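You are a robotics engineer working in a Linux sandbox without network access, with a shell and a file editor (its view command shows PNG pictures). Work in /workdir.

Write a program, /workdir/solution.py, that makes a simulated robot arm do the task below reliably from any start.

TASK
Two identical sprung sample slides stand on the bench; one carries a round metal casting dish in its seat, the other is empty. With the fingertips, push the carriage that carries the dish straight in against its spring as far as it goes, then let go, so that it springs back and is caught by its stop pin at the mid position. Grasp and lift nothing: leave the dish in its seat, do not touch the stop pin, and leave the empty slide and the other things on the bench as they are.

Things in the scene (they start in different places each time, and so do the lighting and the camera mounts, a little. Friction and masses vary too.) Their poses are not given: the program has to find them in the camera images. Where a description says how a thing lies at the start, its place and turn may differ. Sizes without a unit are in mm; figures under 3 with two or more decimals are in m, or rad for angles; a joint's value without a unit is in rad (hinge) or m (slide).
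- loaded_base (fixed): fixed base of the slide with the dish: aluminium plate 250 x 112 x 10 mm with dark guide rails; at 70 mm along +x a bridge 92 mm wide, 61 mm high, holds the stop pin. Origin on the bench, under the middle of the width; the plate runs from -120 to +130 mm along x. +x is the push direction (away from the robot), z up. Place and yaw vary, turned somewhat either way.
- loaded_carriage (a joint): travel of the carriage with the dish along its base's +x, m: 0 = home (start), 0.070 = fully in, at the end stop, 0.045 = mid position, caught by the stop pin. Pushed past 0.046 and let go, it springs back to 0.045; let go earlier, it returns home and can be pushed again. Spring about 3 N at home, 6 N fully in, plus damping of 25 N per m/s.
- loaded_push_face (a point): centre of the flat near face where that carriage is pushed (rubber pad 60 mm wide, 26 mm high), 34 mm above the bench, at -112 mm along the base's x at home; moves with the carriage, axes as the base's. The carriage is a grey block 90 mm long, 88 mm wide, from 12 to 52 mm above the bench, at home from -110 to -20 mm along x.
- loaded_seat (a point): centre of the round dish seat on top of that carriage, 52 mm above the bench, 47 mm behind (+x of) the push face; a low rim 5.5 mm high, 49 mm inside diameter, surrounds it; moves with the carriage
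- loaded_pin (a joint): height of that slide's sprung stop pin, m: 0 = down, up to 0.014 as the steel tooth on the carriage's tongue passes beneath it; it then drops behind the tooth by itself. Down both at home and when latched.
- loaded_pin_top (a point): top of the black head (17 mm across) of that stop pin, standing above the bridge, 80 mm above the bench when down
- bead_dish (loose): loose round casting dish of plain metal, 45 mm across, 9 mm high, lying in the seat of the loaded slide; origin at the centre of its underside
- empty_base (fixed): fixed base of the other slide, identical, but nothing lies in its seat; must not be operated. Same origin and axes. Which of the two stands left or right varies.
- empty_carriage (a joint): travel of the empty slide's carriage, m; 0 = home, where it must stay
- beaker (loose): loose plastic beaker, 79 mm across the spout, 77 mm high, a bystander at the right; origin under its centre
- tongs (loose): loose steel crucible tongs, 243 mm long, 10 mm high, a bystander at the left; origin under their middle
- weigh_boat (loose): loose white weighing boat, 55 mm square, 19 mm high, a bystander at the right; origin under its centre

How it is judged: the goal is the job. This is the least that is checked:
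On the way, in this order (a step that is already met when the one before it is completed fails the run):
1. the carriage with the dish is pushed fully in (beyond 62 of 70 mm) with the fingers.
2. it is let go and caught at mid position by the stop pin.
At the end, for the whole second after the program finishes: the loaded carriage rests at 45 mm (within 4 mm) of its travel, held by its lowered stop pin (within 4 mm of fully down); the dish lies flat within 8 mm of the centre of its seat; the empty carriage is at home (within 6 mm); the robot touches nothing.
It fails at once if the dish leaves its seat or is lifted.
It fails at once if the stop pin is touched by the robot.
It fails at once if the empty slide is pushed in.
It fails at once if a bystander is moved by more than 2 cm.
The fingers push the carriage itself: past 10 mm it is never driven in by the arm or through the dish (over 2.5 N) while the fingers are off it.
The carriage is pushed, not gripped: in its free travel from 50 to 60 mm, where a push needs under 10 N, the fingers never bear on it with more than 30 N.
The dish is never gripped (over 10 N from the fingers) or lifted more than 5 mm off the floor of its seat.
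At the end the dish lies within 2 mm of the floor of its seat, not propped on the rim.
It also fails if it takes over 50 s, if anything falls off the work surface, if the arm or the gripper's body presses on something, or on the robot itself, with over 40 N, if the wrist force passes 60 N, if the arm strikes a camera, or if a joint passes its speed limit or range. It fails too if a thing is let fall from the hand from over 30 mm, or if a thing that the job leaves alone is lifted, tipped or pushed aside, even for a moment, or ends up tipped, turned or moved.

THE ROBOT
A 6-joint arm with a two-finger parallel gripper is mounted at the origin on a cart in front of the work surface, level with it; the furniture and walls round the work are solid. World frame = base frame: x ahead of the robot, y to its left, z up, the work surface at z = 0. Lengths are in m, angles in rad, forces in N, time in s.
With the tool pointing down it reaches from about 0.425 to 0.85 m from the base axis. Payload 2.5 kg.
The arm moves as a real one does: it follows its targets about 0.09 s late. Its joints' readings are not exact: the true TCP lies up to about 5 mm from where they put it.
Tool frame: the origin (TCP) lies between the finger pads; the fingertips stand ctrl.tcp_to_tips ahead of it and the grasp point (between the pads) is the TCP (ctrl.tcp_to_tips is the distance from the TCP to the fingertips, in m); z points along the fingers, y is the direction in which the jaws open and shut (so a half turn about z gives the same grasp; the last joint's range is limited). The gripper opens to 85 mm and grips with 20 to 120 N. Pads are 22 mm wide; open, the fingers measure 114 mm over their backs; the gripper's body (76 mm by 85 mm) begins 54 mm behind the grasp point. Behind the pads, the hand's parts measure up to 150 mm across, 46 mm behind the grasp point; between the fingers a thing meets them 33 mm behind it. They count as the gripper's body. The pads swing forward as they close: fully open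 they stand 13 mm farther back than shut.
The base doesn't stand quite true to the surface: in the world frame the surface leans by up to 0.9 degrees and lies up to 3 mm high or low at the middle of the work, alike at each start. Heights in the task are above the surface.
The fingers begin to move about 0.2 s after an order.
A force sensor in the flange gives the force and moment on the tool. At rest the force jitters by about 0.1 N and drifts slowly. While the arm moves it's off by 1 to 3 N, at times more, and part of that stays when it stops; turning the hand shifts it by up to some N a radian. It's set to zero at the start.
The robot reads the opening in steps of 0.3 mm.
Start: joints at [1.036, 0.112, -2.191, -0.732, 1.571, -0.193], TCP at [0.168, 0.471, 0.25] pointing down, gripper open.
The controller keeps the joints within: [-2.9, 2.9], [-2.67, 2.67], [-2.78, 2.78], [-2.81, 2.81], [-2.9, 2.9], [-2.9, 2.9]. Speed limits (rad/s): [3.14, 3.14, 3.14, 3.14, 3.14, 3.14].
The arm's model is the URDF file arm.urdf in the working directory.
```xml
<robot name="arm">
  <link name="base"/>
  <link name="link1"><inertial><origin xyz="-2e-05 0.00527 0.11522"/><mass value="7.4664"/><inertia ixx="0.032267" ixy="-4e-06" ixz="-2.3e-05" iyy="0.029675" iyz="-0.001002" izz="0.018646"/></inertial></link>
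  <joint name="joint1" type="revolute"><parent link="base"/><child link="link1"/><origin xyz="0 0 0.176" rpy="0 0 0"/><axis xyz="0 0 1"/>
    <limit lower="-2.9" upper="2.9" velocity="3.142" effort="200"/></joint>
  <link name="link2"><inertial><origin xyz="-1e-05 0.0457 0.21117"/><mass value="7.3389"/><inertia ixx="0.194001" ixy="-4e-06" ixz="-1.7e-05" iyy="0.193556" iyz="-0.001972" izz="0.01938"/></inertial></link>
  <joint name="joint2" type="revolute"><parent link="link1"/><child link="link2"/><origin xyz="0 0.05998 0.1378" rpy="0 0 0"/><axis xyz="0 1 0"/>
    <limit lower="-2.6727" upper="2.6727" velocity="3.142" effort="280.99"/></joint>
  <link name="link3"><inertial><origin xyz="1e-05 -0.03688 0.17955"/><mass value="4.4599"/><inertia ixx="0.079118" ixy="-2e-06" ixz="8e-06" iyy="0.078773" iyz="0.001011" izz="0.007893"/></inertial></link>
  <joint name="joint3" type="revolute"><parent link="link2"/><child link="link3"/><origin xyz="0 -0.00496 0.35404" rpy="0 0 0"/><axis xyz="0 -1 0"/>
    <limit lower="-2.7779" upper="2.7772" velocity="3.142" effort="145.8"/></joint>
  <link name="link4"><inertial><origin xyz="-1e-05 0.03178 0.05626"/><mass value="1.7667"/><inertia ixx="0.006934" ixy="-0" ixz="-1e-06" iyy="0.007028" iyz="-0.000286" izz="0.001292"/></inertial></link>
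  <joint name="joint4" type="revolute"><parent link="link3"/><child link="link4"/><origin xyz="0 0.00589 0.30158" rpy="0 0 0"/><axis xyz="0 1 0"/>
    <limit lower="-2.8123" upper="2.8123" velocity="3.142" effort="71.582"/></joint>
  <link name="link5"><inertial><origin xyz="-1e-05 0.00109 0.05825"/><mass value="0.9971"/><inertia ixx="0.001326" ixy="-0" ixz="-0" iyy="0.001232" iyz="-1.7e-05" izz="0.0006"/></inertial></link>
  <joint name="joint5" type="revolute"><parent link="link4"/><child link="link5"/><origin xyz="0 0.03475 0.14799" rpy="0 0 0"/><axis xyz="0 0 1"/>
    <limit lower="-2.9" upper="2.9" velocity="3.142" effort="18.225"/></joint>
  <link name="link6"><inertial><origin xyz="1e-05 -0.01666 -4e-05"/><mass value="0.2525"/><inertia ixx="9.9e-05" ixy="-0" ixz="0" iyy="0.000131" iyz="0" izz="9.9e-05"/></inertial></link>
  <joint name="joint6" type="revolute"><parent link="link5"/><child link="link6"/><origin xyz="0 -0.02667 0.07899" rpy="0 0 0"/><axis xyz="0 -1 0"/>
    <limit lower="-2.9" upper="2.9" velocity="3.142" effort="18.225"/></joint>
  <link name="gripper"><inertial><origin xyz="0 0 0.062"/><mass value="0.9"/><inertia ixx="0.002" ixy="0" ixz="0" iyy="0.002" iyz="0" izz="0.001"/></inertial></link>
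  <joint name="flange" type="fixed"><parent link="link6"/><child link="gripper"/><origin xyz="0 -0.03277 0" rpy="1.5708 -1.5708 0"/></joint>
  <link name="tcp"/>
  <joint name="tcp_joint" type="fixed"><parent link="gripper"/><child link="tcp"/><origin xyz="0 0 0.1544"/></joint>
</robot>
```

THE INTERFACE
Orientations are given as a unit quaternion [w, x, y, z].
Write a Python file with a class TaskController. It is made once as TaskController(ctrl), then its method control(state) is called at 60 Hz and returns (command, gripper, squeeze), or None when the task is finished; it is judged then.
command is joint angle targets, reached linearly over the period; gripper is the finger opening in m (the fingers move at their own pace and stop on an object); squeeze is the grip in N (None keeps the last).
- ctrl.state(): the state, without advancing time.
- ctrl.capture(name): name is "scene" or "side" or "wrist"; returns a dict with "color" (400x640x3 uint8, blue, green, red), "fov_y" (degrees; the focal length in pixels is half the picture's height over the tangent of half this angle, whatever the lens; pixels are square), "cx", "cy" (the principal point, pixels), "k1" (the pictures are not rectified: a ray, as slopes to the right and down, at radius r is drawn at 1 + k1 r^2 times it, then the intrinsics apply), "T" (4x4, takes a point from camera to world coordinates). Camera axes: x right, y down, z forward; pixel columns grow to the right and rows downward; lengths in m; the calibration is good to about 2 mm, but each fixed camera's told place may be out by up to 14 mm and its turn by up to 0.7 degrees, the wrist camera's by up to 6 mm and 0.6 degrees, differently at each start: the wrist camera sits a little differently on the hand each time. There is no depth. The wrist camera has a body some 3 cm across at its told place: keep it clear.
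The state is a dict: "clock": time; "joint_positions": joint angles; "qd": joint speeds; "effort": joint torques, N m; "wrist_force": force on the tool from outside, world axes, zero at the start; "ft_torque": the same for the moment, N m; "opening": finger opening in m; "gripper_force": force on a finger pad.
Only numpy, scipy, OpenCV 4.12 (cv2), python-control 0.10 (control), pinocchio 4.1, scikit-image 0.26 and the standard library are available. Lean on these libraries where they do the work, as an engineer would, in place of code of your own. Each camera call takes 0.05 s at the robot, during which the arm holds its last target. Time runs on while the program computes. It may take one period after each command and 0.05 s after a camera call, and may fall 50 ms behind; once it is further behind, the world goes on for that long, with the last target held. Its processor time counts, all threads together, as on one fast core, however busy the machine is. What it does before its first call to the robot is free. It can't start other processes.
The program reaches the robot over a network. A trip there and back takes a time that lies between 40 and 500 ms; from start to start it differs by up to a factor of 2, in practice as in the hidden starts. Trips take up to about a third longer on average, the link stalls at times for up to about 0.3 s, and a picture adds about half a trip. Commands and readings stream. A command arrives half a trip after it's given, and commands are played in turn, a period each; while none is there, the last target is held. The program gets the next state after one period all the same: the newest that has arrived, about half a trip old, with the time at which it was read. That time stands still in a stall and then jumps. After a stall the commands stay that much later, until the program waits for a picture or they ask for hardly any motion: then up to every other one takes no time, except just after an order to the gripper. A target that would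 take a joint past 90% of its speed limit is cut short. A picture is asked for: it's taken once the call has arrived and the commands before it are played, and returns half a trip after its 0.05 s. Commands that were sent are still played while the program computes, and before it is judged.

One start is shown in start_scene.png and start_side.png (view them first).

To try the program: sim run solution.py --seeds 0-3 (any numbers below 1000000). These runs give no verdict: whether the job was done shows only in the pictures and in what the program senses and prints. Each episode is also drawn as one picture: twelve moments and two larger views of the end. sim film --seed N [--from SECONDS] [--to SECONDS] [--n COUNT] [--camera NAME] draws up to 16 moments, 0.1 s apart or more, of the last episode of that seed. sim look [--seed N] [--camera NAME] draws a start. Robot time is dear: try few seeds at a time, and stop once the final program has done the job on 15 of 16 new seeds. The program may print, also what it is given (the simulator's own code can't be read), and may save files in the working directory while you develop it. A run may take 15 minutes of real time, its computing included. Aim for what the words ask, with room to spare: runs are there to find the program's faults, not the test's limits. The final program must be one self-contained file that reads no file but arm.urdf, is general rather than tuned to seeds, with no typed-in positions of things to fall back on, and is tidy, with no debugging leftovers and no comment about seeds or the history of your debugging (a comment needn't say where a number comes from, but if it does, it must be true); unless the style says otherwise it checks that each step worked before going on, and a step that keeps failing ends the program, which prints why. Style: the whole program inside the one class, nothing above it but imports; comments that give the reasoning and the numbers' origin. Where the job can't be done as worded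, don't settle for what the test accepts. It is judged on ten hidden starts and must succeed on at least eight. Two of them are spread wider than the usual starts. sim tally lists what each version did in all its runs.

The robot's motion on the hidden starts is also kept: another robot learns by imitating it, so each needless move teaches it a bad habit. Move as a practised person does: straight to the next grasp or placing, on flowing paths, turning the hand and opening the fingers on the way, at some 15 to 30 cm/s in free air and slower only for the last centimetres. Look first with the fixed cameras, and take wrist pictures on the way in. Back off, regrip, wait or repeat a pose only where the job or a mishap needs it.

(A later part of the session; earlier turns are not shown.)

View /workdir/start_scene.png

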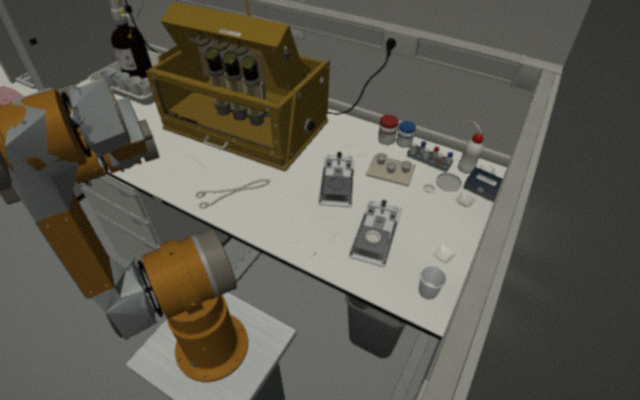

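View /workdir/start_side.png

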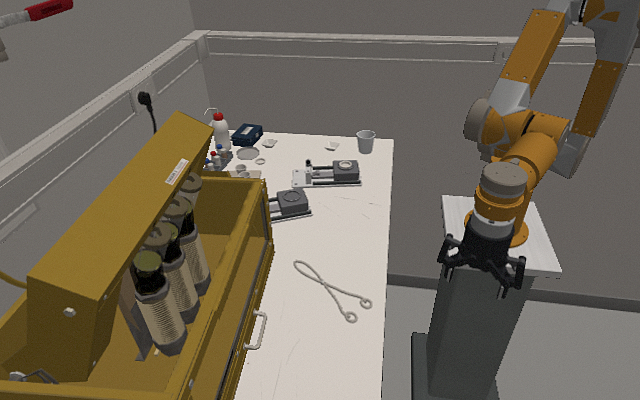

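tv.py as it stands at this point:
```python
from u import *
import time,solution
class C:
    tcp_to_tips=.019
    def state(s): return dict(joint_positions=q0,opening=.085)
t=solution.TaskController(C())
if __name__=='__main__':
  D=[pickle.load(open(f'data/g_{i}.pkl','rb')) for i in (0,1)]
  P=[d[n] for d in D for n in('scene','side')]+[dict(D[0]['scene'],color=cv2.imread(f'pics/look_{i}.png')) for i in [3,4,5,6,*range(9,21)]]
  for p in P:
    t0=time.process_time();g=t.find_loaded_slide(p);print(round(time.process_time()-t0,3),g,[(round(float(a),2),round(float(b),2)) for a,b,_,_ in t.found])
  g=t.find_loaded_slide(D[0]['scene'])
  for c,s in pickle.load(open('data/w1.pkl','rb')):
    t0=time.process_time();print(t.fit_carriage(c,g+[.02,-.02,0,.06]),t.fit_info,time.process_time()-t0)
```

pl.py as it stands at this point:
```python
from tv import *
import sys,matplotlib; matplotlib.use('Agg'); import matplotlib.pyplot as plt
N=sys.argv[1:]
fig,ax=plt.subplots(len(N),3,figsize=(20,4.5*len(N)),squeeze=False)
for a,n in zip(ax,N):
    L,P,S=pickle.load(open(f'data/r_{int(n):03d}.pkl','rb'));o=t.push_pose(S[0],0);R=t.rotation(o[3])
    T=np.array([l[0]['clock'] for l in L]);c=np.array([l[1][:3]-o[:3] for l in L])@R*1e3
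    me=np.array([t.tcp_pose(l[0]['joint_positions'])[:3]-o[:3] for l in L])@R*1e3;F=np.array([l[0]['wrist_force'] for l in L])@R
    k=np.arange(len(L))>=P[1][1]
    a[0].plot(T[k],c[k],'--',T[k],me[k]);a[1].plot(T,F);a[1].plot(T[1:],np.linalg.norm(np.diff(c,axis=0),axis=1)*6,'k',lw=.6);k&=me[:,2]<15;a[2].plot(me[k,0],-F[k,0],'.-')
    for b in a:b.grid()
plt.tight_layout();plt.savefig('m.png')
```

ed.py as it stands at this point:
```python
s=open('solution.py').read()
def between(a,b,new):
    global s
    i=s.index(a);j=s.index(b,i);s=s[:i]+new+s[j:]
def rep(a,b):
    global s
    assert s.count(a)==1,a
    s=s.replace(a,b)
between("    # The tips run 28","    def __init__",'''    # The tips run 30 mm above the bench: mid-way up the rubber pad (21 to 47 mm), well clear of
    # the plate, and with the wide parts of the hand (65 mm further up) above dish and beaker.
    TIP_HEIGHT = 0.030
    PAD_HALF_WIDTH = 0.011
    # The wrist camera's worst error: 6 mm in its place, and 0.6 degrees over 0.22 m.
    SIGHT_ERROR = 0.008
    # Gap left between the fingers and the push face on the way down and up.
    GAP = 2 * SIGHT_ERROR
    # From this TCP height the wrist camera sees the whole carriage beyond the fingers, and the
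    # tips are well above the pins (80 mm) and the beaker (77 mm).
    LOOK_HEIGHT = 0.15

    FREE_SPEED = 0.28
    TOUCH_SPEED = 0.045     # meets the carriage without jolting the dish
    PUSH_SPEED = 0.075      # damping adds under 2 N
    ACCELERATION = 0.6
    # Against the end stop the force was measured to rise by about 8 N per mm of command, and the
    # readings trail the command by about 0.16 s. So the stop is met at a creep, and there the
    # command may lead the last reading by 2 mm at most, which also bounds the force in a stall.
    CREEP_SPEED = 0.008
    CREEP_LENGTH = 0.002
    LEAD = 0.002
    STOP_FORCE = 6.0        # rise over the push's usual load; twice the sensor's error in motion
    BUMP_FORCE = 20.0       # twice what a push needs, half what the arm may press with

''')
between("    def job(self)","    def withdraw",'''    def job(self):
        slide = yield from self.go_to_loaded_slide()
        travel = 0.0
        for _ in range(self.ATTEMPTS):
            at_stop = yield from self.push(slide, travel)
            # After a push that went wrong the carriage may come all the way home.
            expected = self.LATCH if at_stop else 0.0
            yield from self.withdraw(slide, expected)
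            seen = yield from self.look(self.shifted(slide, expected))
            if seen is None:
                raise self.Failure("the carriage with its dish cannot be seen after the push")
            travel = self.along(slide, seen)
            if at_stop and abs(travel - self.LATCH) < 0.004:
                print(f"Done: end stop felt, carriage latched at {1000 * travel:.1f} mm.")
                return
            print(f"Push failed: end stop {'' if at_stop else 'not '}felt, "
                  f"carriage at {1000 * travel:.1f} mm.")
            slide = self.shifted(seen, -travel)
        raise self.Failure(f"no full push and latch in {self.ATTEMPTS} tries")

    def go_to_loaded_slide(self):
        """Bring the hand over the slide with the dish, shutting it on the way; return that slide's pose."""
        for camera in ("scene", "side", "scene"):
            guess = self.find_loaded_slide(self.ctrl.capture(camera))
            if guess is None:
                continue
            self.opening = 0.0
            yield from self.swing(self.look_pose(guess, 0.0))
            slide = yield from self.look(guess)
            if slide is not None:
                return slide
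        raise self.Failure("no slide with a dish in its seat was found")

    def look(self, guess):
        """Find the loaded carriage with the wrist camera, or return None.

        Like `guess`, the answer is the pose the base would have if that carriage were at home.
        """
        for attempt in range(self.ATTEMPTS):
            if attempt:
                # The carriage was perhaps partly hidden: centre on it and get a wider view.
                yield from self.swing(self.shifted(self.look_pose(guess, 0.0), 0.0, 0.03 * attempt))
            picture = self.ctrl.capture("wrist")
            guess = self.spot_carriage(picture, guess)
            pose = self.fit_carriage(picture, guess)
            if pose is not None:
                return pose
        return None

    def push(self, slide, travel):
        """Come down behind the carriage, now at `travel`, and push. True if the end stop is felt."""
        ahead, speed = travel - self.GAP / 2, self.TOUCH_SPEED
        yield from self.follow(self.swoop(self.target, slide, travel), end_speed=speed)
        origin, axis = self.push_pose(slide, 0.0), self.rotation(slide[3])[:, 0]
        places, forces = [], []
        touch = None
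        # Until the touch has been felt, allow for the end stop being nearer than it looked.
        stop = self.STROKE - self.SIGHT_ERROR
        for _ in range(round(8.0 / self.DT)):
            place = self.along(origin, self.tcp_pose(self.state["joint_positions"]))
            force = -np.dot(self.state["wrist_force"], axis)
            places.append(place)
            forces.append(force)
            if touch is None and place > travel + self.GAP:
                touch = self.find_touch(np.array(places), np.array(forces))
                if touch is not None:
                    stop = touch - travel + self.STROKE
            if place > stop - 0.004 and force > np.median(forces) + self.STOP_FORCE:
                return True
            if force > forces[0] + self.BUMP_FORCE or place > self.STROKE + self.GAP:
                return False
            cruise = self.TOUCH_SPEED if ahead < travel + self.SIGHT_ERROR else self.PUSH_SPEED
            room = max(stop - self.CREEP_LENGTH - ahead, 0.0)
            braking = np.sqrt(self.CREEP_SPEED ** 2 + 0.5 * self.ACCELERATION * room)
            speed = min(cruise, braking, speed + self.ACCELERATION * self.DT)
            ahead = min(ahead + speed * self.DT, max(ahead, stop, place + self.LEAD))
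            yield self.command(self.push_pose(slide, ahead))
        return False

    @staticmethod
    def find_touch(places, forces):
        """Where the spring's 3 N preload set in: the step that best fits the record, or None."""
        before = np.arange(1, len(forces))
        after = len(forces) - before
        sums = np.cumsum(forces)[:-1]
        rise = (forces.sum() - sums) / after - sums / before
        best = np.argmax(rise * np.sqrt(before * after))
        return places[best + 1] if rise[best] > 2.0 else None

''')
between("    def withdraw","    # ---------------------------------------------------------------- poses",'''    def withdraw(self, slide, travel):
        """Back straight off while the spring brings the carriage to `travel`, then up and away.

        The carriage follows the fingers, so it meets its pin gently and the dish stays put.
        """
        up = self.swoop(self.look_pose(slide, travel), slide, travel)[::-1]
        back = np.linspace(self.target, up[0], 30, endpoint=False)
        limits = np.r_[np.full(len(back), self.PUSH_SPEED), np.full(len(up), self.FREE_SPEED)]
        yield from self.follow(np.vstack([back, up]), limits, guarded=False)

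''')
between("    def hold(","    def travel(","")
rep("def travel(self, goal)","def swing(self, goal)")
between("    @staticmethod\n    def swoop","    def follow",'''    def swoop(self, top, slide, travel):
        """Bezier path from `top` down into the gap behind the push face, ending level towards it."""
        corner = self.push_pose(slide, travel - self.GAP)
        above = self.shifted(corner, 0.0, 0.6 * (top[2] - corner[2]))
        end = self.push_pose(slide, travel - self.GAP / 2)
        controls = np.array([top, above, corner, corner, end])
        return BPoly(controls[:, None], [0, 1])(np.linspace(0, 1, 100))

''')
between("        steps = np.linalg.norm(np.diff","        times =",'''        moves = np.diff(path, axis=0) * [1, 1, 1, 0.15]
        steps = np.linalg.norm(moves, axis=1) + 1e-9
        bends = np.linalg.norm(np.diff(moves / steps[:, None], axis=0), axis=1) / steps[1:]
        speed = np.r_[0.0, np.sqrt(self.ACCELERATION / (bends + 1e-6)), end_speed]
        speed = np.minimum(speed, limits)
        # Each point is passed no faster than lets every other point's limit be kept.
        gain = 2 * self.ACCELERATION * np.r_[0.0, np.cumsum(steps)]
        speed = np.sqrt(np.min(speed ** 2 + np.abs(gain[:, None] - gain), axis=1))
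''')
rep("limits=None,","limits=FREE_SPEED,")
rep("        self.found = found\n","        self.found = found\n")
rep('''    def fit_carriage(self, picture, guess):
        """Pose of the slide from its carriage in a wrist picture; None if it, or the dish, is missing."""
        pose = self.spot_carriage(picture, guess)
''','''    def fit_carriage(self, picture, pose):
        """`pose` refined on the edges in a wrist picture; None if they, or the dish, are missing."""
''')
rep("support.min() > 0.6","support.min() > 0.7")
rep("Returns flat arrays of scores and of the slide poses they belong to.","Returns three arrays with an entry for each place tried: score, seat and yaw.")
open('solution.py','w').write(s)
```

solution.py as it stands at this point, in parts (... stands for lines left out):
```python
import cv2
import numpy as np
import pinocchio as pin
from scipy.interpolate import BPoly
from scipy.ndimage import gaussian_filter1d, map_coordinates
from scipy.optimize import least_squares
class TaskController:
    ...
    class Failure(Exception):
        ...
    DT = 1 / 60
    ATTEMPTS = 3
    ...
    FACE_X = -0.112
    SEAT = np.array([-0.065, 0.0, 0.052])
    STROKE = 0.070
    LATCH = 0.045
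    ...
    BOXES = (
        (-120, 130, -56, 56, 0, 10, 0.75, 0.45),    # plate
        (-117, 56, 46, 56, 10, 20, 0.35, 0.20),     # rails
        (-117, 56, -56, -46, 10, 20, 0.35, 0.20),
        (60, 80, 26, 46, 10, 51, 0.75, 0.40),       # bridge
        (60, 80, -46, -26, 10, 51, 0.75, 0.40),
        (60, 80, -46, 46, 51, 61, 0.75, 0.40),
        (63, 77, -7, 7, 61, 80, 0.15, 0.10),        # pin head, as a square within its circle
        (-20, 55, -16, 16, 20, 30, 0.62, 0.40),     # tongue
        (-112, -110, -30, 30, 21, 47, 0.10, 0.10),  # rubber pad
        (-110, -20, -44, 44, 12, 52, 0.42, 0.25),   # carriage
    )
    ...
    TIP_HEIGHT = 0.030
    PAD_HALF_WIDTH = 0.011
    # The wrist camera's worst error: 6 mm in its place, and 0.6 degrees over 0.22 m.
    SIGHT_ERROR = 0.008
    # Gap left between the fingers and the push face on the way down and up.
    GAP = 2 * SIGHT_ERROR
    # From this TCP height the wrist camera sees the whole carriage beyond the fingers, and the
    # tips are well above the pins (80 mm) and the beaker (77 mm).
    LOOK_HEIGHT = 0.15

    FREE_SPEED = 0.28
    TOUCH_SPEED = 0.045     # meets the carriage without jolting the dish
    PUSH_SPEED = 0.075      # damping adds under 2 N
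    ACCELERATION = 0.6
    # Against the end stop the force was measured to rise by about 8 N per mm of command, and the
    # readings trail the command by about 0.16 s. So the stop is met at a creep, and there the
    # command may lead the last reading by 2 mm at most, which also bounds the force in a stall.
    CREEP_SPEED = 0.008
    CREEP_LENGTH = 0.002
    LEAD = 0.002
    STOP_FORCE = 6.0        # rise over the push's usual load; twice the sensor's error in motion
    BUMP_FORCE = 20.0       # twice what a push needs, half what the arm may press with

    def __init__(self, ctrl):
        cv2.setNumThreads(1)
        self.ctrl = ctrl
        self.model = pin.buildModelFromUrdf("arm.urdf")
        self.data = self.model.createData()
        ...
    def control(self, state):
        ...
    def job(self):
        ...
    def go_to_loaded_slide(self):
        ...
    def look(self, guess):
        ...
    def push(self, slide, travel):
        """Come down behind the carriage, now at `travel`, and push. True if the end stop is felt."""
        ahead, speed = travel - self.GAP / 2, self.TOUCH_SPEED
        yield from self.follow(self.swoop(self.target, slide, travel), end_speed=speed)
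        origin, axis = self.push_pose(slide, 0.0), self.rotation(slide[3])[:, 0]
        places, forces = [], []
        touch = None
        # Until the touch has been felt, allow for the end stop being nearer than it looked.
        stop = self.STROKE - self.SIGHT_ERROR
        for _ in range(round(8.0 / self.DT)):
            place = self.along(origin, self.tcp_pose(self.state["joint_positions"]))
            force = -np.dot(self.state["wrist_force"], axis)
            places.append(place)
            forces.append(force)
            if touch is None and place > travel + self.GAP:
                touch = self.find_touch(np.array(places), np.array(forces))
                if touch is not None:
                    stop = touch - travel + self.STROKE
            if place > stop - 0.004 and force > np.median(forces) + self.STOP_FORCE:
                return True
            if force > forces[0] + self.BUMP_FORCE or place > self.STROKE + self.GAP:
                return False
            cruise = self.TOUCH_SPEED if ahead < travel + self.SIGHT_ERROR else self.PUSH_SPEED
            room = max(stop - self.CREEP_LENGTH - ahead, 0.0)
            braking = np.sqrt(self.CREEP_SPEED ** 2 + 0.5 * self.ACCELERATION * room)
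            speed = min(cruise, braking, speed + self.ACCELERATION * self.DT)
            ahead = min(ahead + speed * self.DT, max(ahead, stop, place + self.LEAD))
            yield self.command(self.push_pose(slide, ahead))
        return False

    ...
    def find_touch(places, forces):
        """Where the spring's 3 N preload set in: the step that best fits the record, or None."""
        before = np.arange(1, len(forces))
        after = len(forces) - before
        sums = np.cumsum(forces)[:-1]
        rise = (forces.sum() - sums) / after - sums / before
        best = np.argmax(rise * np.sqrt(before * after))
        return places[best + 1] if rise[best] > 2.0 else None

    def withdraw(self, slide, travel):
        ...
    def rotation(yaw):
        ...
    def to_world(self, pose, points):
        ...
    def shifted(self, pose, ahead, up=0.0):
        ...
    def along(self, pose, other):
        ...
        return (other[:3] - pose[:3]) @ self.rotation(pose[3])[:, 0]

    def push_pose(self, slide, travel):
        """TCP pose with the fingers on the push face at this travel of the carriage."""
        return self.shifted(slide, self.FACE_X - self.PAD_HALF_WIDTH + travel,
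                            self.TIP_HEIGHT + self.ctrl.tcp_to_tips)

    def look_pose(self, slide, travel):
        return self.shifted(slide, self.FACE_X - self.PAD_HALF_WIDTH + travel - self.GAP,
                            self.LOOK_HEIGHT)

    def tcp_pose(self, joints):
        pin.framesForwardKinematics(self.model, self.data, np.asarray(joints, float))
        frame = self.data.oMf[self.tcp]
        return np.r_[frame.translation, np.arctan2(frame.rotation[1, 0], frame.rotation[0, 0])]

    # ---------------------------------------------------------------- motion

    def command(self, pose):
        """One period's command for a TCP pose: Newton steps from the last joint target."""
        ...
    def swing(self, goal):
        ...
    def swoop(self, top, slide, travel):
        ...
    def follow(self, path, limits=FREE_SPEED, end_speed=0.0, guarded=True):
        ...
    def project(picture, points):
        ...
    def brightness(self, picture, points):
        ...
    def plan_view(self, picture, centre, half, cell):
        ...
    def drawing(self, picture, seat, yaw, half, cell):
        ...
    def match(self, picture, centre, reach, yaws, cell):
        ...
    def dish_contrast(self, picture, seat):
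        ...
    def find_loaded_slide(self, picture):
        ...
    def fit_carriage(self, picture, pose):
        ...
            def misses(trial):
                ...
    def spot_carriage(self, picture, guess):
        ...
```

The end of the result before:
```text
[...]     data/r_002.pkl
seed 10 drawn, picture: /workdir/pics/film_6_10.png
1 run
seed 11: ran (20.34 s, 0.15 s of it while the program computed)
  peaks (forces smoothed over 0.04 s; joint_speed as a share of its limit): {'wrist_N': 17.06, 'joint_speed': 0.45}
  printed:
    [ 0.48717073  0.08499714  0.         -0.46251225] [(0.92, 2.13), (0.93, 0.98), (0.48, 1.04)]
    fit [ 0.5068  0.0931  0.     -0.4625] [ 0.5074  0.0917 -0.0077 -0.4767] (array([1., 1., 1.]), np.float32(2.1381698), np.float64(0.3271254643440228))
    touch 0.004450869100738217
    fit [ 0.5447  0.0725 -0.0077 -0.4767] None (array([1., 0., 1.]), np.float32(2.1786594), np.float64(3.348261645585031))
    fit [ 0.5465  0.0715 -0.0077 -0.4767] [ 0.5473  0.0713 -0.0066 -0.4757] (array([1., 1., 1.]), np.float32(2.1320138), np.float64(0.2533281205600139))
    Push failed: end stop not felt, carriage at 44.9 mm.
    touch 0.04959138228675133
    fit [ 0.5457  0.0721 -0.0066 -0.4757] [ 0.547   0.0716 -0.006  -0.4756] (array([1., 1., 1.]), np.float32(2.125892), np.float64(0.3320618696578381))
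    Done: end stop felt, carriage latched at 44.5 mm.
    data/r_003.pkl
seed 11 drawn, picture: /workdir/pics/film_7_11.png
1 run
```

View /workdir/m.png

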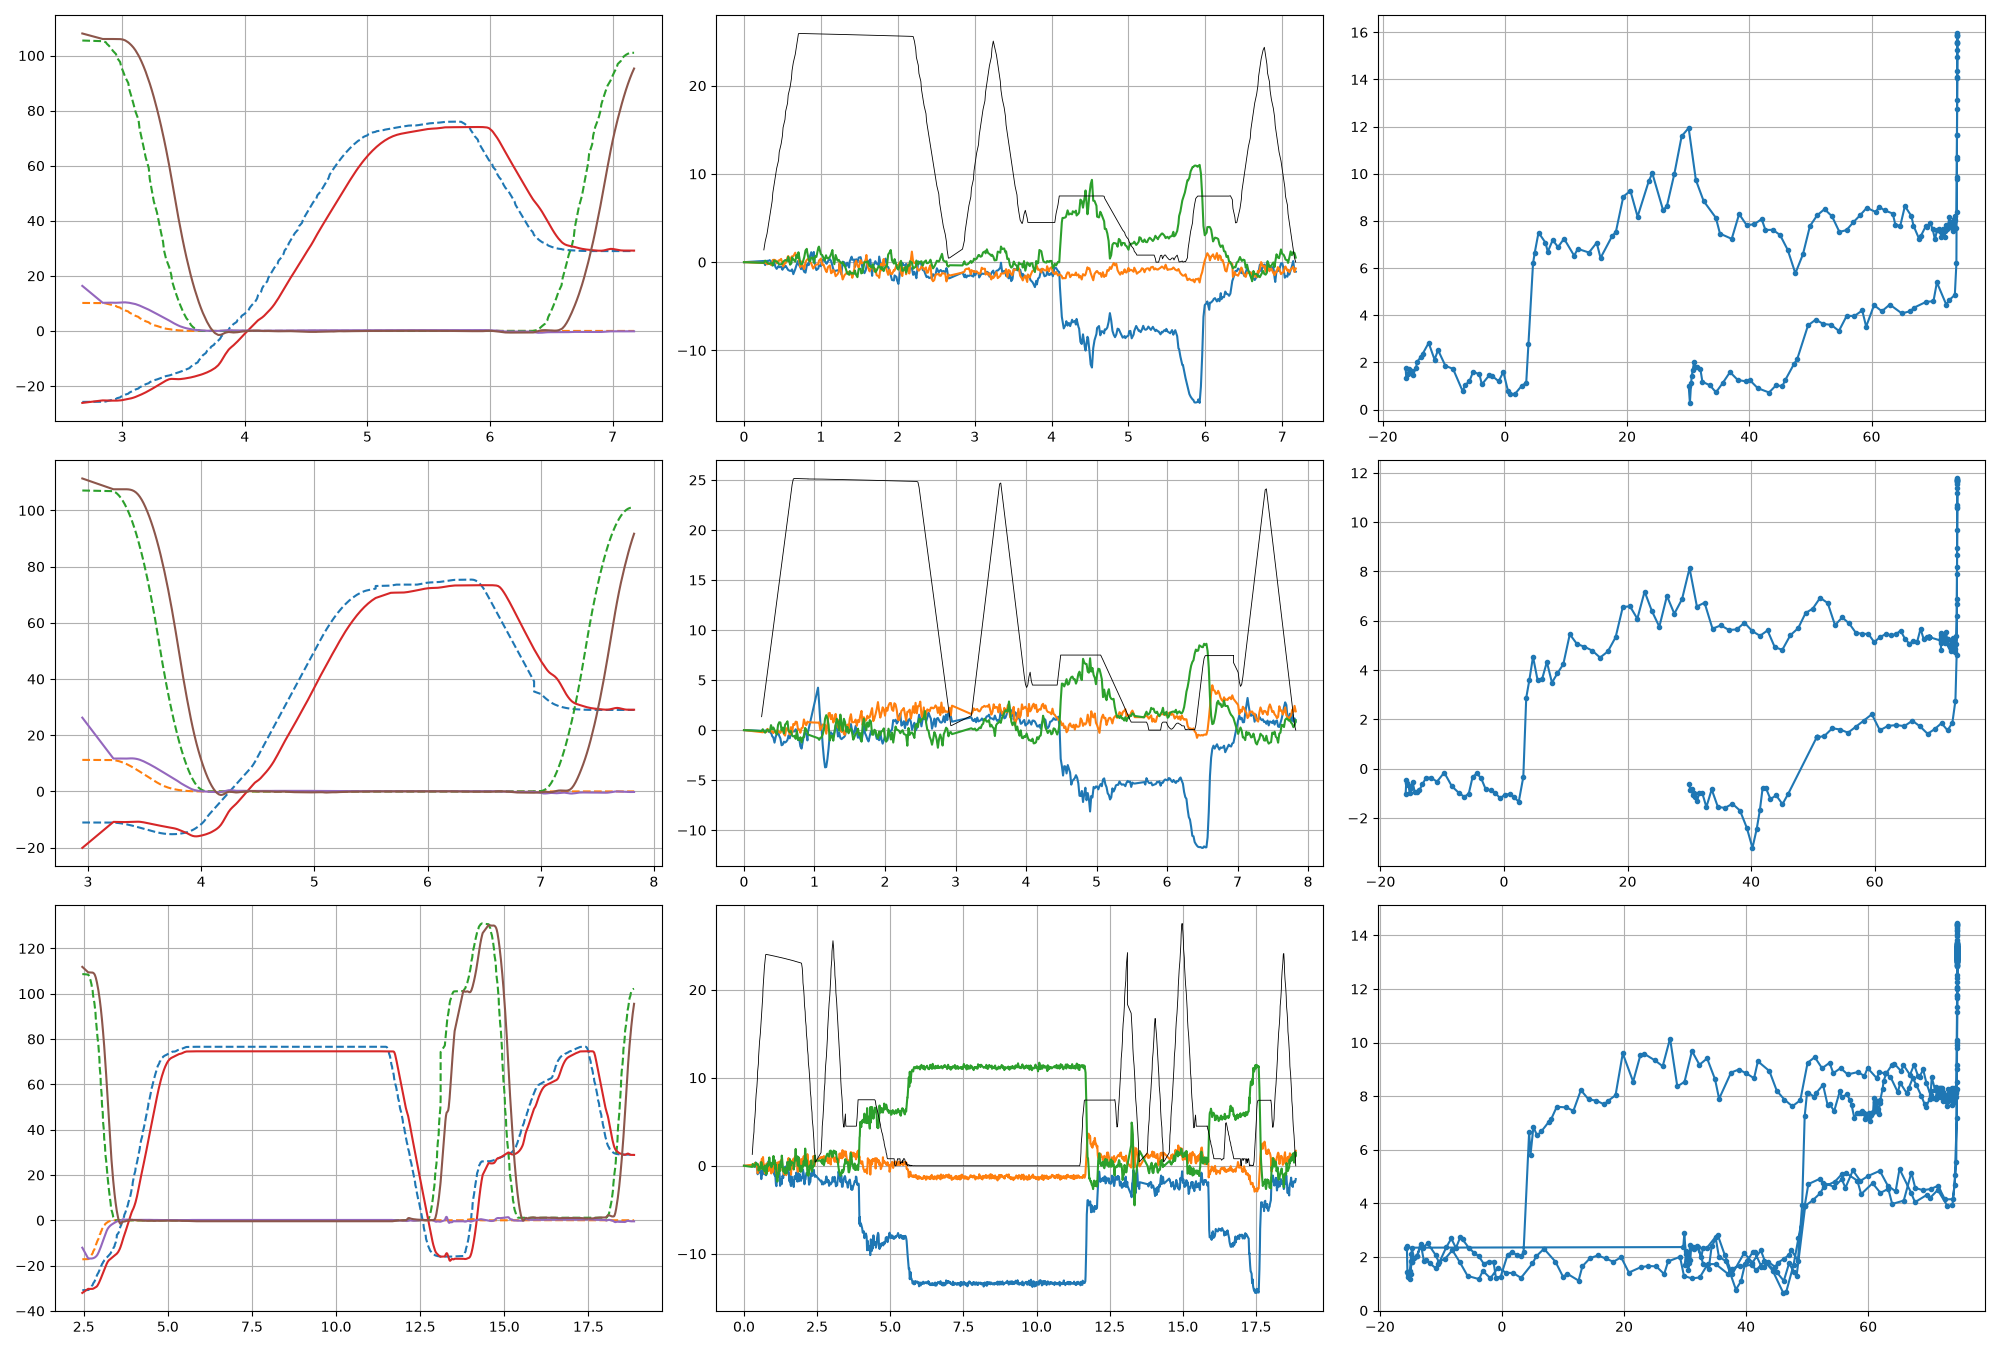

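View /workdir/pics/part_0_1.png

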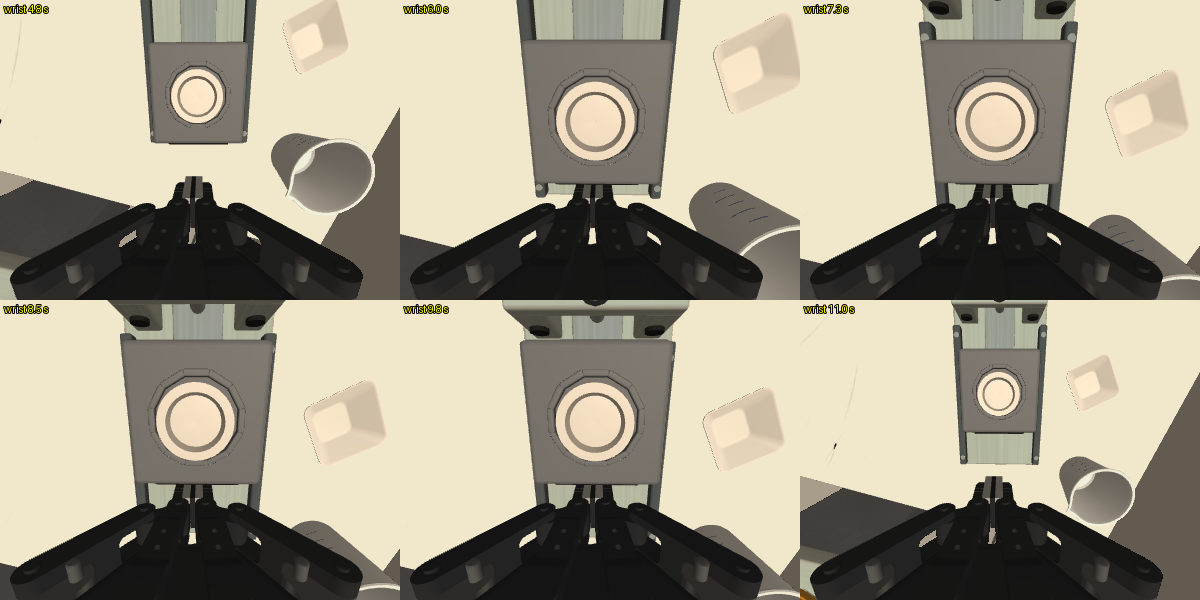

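```bash
cd /workdir; cat > cp.py <<'E'
from tv import *
import sys
for n in sys.argv[1:]:
    L,P,S=pickle.load(open(f'data/r_{int(n):03d}.pkl','rb'));S=[x for x in S if x is not None];o=t.push_pose(S[0],0);R=t.rotation(o[3])
    me=np.array([t.tcp_pose(l[0]['joint_positions'])[:3]-o[:3] for l in L])@R*1e3
    F=np.array([l[0]['wrist_force'] for l in L])@R;M=np.array([l[0]['ft_torque'] for l in L])@R
    k=(me[:,2]<3)&(np.arange(len(L))>P[1][1])
    A=np.vstack([np.c_[-pin.skew(f),np.eye(3)] for f in F[k]]);x=np.linalg.lstsq(A,M[k].ravel(),rcond=None)[0]
    print(n,'contact rel. sensor mm',x[:3]*1e3,'slide z',S[0][2],'max|q3|',max(abs(l[0]['joint_positions'][2]) for l in L))
E
python3 cp.py 0 1 2 3
```

```text
0 contact rel. sensor mm [  -5.8948    7.3119 -174.1915] slide z 0.0011412585415974273 max|q3| 2.225628753959402
1 contact rel. sensor mm [   0.4063   -1.8776 -174.7615] slide z -0.004531878827587706 max|q3| 2.5144809186515933
2 contact rel. sensor mm [  -2.8582   -5.4278 -167.5588] slide z -0.006164556552212399 max|q3| 2.4933853326201176
3 contact rel. sensor mm [  -1.513    -2.6889 -172.5772] slide z -0.007749657608209568 max|q3| 2.6718659026436193
```

```bash
cd /workdir; cat > ed2.py <<'E'
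exec(open('ed.py').read().split('between("    # The tips')[0])
between("    # Against the end stop","    BUMP_FORCE",'''    # Against the end stop the force was measured to rise by 5 to 8 N per mm of command, after
    # about 1 mm taken up by the spring's load, and the readings trail the command by some 0.16 s.
    # So the stop is met at a creep, and there the command may lead the last reading by only
    # 3.5 mm: enough to feel the stop, and under 30 N even if the link stalls.
    CREEP_SPEED = 0.008
    CREEP_LENGTH = 0.0015
    LEAD = 0.0035
    STOP_FORCE = 4.0        # rise over the load just before; the sensor's error in motion is 1 to 3 N
''')
rep('''            if place > stop - 0.004 and force > np.median(forces) + self.STOP_FORCE:
                return True
''','''            if place < stop - self.CREEP_LENGTH:
                load = np.median(forces[-15:])
            elif force > load + self.STOP_FORCE:
                return True
''')
rep("        touch = None\n","        touch, load = None, np.inf\n")
rep('''        """Where the spring's 3 N preload set in: the step that best fits the record, or None."""
''','''        """Where the spring's 3 N preload set in, from the step that best fits the record, or None.

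        The last place before the step is given, so that a gap in the readings makes the end
        stop expected too early, never too late.
        """
''')
rep("places[best + 1]","places[best]")
between("    def look_pose","    def tcp_pose",'''    def look_pose(self, slide, travel):
        """TCP pose above the gap behind the push face."""
        pose = self.shifted(slide, self.FACE_X - self.PAD_HALF_WIDTH + travel - self.GAP,
                            self.LOOK_HEIGHT)
        pose[:2] *= max(1.0, self.LOOK_RADIUS / np.hypot(*pose[:2]))
        return pose

''')
rep("    LOOK_HEIGHT = 0.15\n","    LOOK_HEIGHT = 0.15\n    # No looking from nearer the base than this: the elbow is then 0.1 rad from its limit.\n    LOOK_RADIUS = 0.39\n")
open('solution.py','w').write(s)
E
python3 ed2.py; cat solution.py logtail.py > dev.py; for s in 11 20 21 22; do sim run dev.py --seeds $s; done; python3 pl.py 4 5 6 7;python3 cp.py 4 5 6 7
```

View /workdir/m.png

```text
seed 11: ran (8.55 s, 0.15 s of it while the program computed)
  peaks (forces smoothed over 0.04 s; joint_speed as a share of its limit): {'wrist_N': 21.77, 'joint_speed': 0.45}
  printed:
    [ 0.48717073  0.08499714  0.         -0.46251225] [(0.92, 2.13), (0.93, 0.98), (0.48, 1.04)]
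    fit [ 0.5068  0.0931  0.     -0.4625] [ 0.5074  0.0917 -0.0077 -0.4767] (array([1., 1., 1.]), np.float32(2.1381698), np.float64(0.3271254643440228))
    touch 0.003541987600280046
    fit [ 0.5456  0.072  -0.0077 -0.4767] [ 0.5469  0.0716 -0.0061 -0.4757] (array([1., 1., 1.]), np.float32(2.1381595), np.float64(0.3146083849128349))
    Done: end stop felt, carriage latched at 44.4 mm.
    data/r_004.pkl
seed 11 drawn, picture: /workdir/pics/film_8_11.png
1 run
seed 20: ran (9.81 s, 0.13 s of it while the program computed)
  peaks (forces smoothed over 0.04 s; joint_speed as a share of its limit): {'wrist_N': 22.6, 'joint_speed': 0.34}
  printed:
    [ 0.53648201 -0.27291643  0.         -0.27925268] [(0.92, 0.98), (0.92, 2.27), (0.47, 0.89)]
    fit [ 0.5255 -0.2677  0.     -0.2793] [ 0.5266 -0.2668  0.0015 -0.2753] (array([1., 1., 1.]), np.float32(1.974469), np.float64(0.3431900883700727))
    touch -0.0002526071616436223
    fit [ 0.568  -0.2785  0.0015 -0.2753] [ 0.5696 -0.2788  0.0017 -0.2745] (array([1., 1., 1.]), np.float32(2.0173628), np.float64(0.3278699799212534))
    Done: end stop felt, carriage latched at 44.7 mm.
    data/r_005.pkl
seed 20 drawn, picture: /workdir/pics/film_9_20.png
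1 run
seed 21: ran (8.24 s, 0.14 s of it while the program computed)
  peaks (forces smoothed over 0.04 s; joint_speed as a share of its limit): {'wrist_N': 22.44, 'joint_speed': 0.32}
  printed:
    [ 0.57047714  0.13517742  0.         -0.37524579] [(0.95, 1.95), (0.95, 0.98), (0.49, 0.89)]
    fit [ 0.565   0.1266  0.     -0.3752] [ 0.564   0.1243 -0.0028 -0.4069] (array([1., 1., 1.]), np.float32(1.724424), np.float64(0.3604408551066793))
    touch -0.002677620495269443
    fit [ 0.6035  0.1073 -0.0028 -0.4069] [ 0.605   0.1061 -0.0031 -0.4069] (array([1., 1., 1.]), np.float32(1.7469304), np.float64(0.2902290322942312))
    Done: end stop felt, carriage latched at 44.8 mm.
    data/r_006.pkl
seed 21 drawn, picture: /workdir/pics/film_10_21.png
1 run
seed 22: ran (9.95 s, 0.14 s of it while the program computed)
  peaks (forces smoothed over 0.04 s; joint_speed as a share of its limit): {'wrist_N': 42.91, 'joint_speed': 0.29}
  printed:
    [ 0.60470075 -0.15877003  0.          0.09599311] [(0.93, 0.99), (0.91, 1.81), (0.44, 1.08)]
    fit [ 0.629  -0.1605  0.      0.096 ] [ 0.6298 -0.1626 -0.0025  0.0818] (array([1., 1., 1.]), np.float32(1.7340268), np.float64(0.31003839391986265))
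    touch 0.0013709285800085431
    fit [ 0.6726 -0.159  -0.0025  0.0818] [ 0.6742 -0.159  -0.0028  0.0827] (array([1., 1., 1.]), np.float32(1.7259918), np.float64(0.29714406853159814))
    Done: end stop felt, carriage latched at 44.6 mm.
    data/r_007.pkl
seed 22 drawn, picture: /workdir/pics/film_11_22.png
1 run
4 contact rel. sensor mm [   5.1403   -2.4201 -178.2746] slide z -0.007749657608209568 max|q3| 2.6718659026436193
5 contact rel. sensor mm [  -8.2245    4.0004 -172.4119] slide z 0.0014516601589605312 max|q3| 2.4737204914737068
6 contact rel. sensor mm [ -20.6767  -13.4218 -170.3342] slide z -0.002841296501368767 max|q3| 2.4176415736305223
7 contact rel. sensor mm [  -9.5672    4.765  -175.531 ] slide z -0.0025379613476371856 max|q3| 2.321676617683298
```

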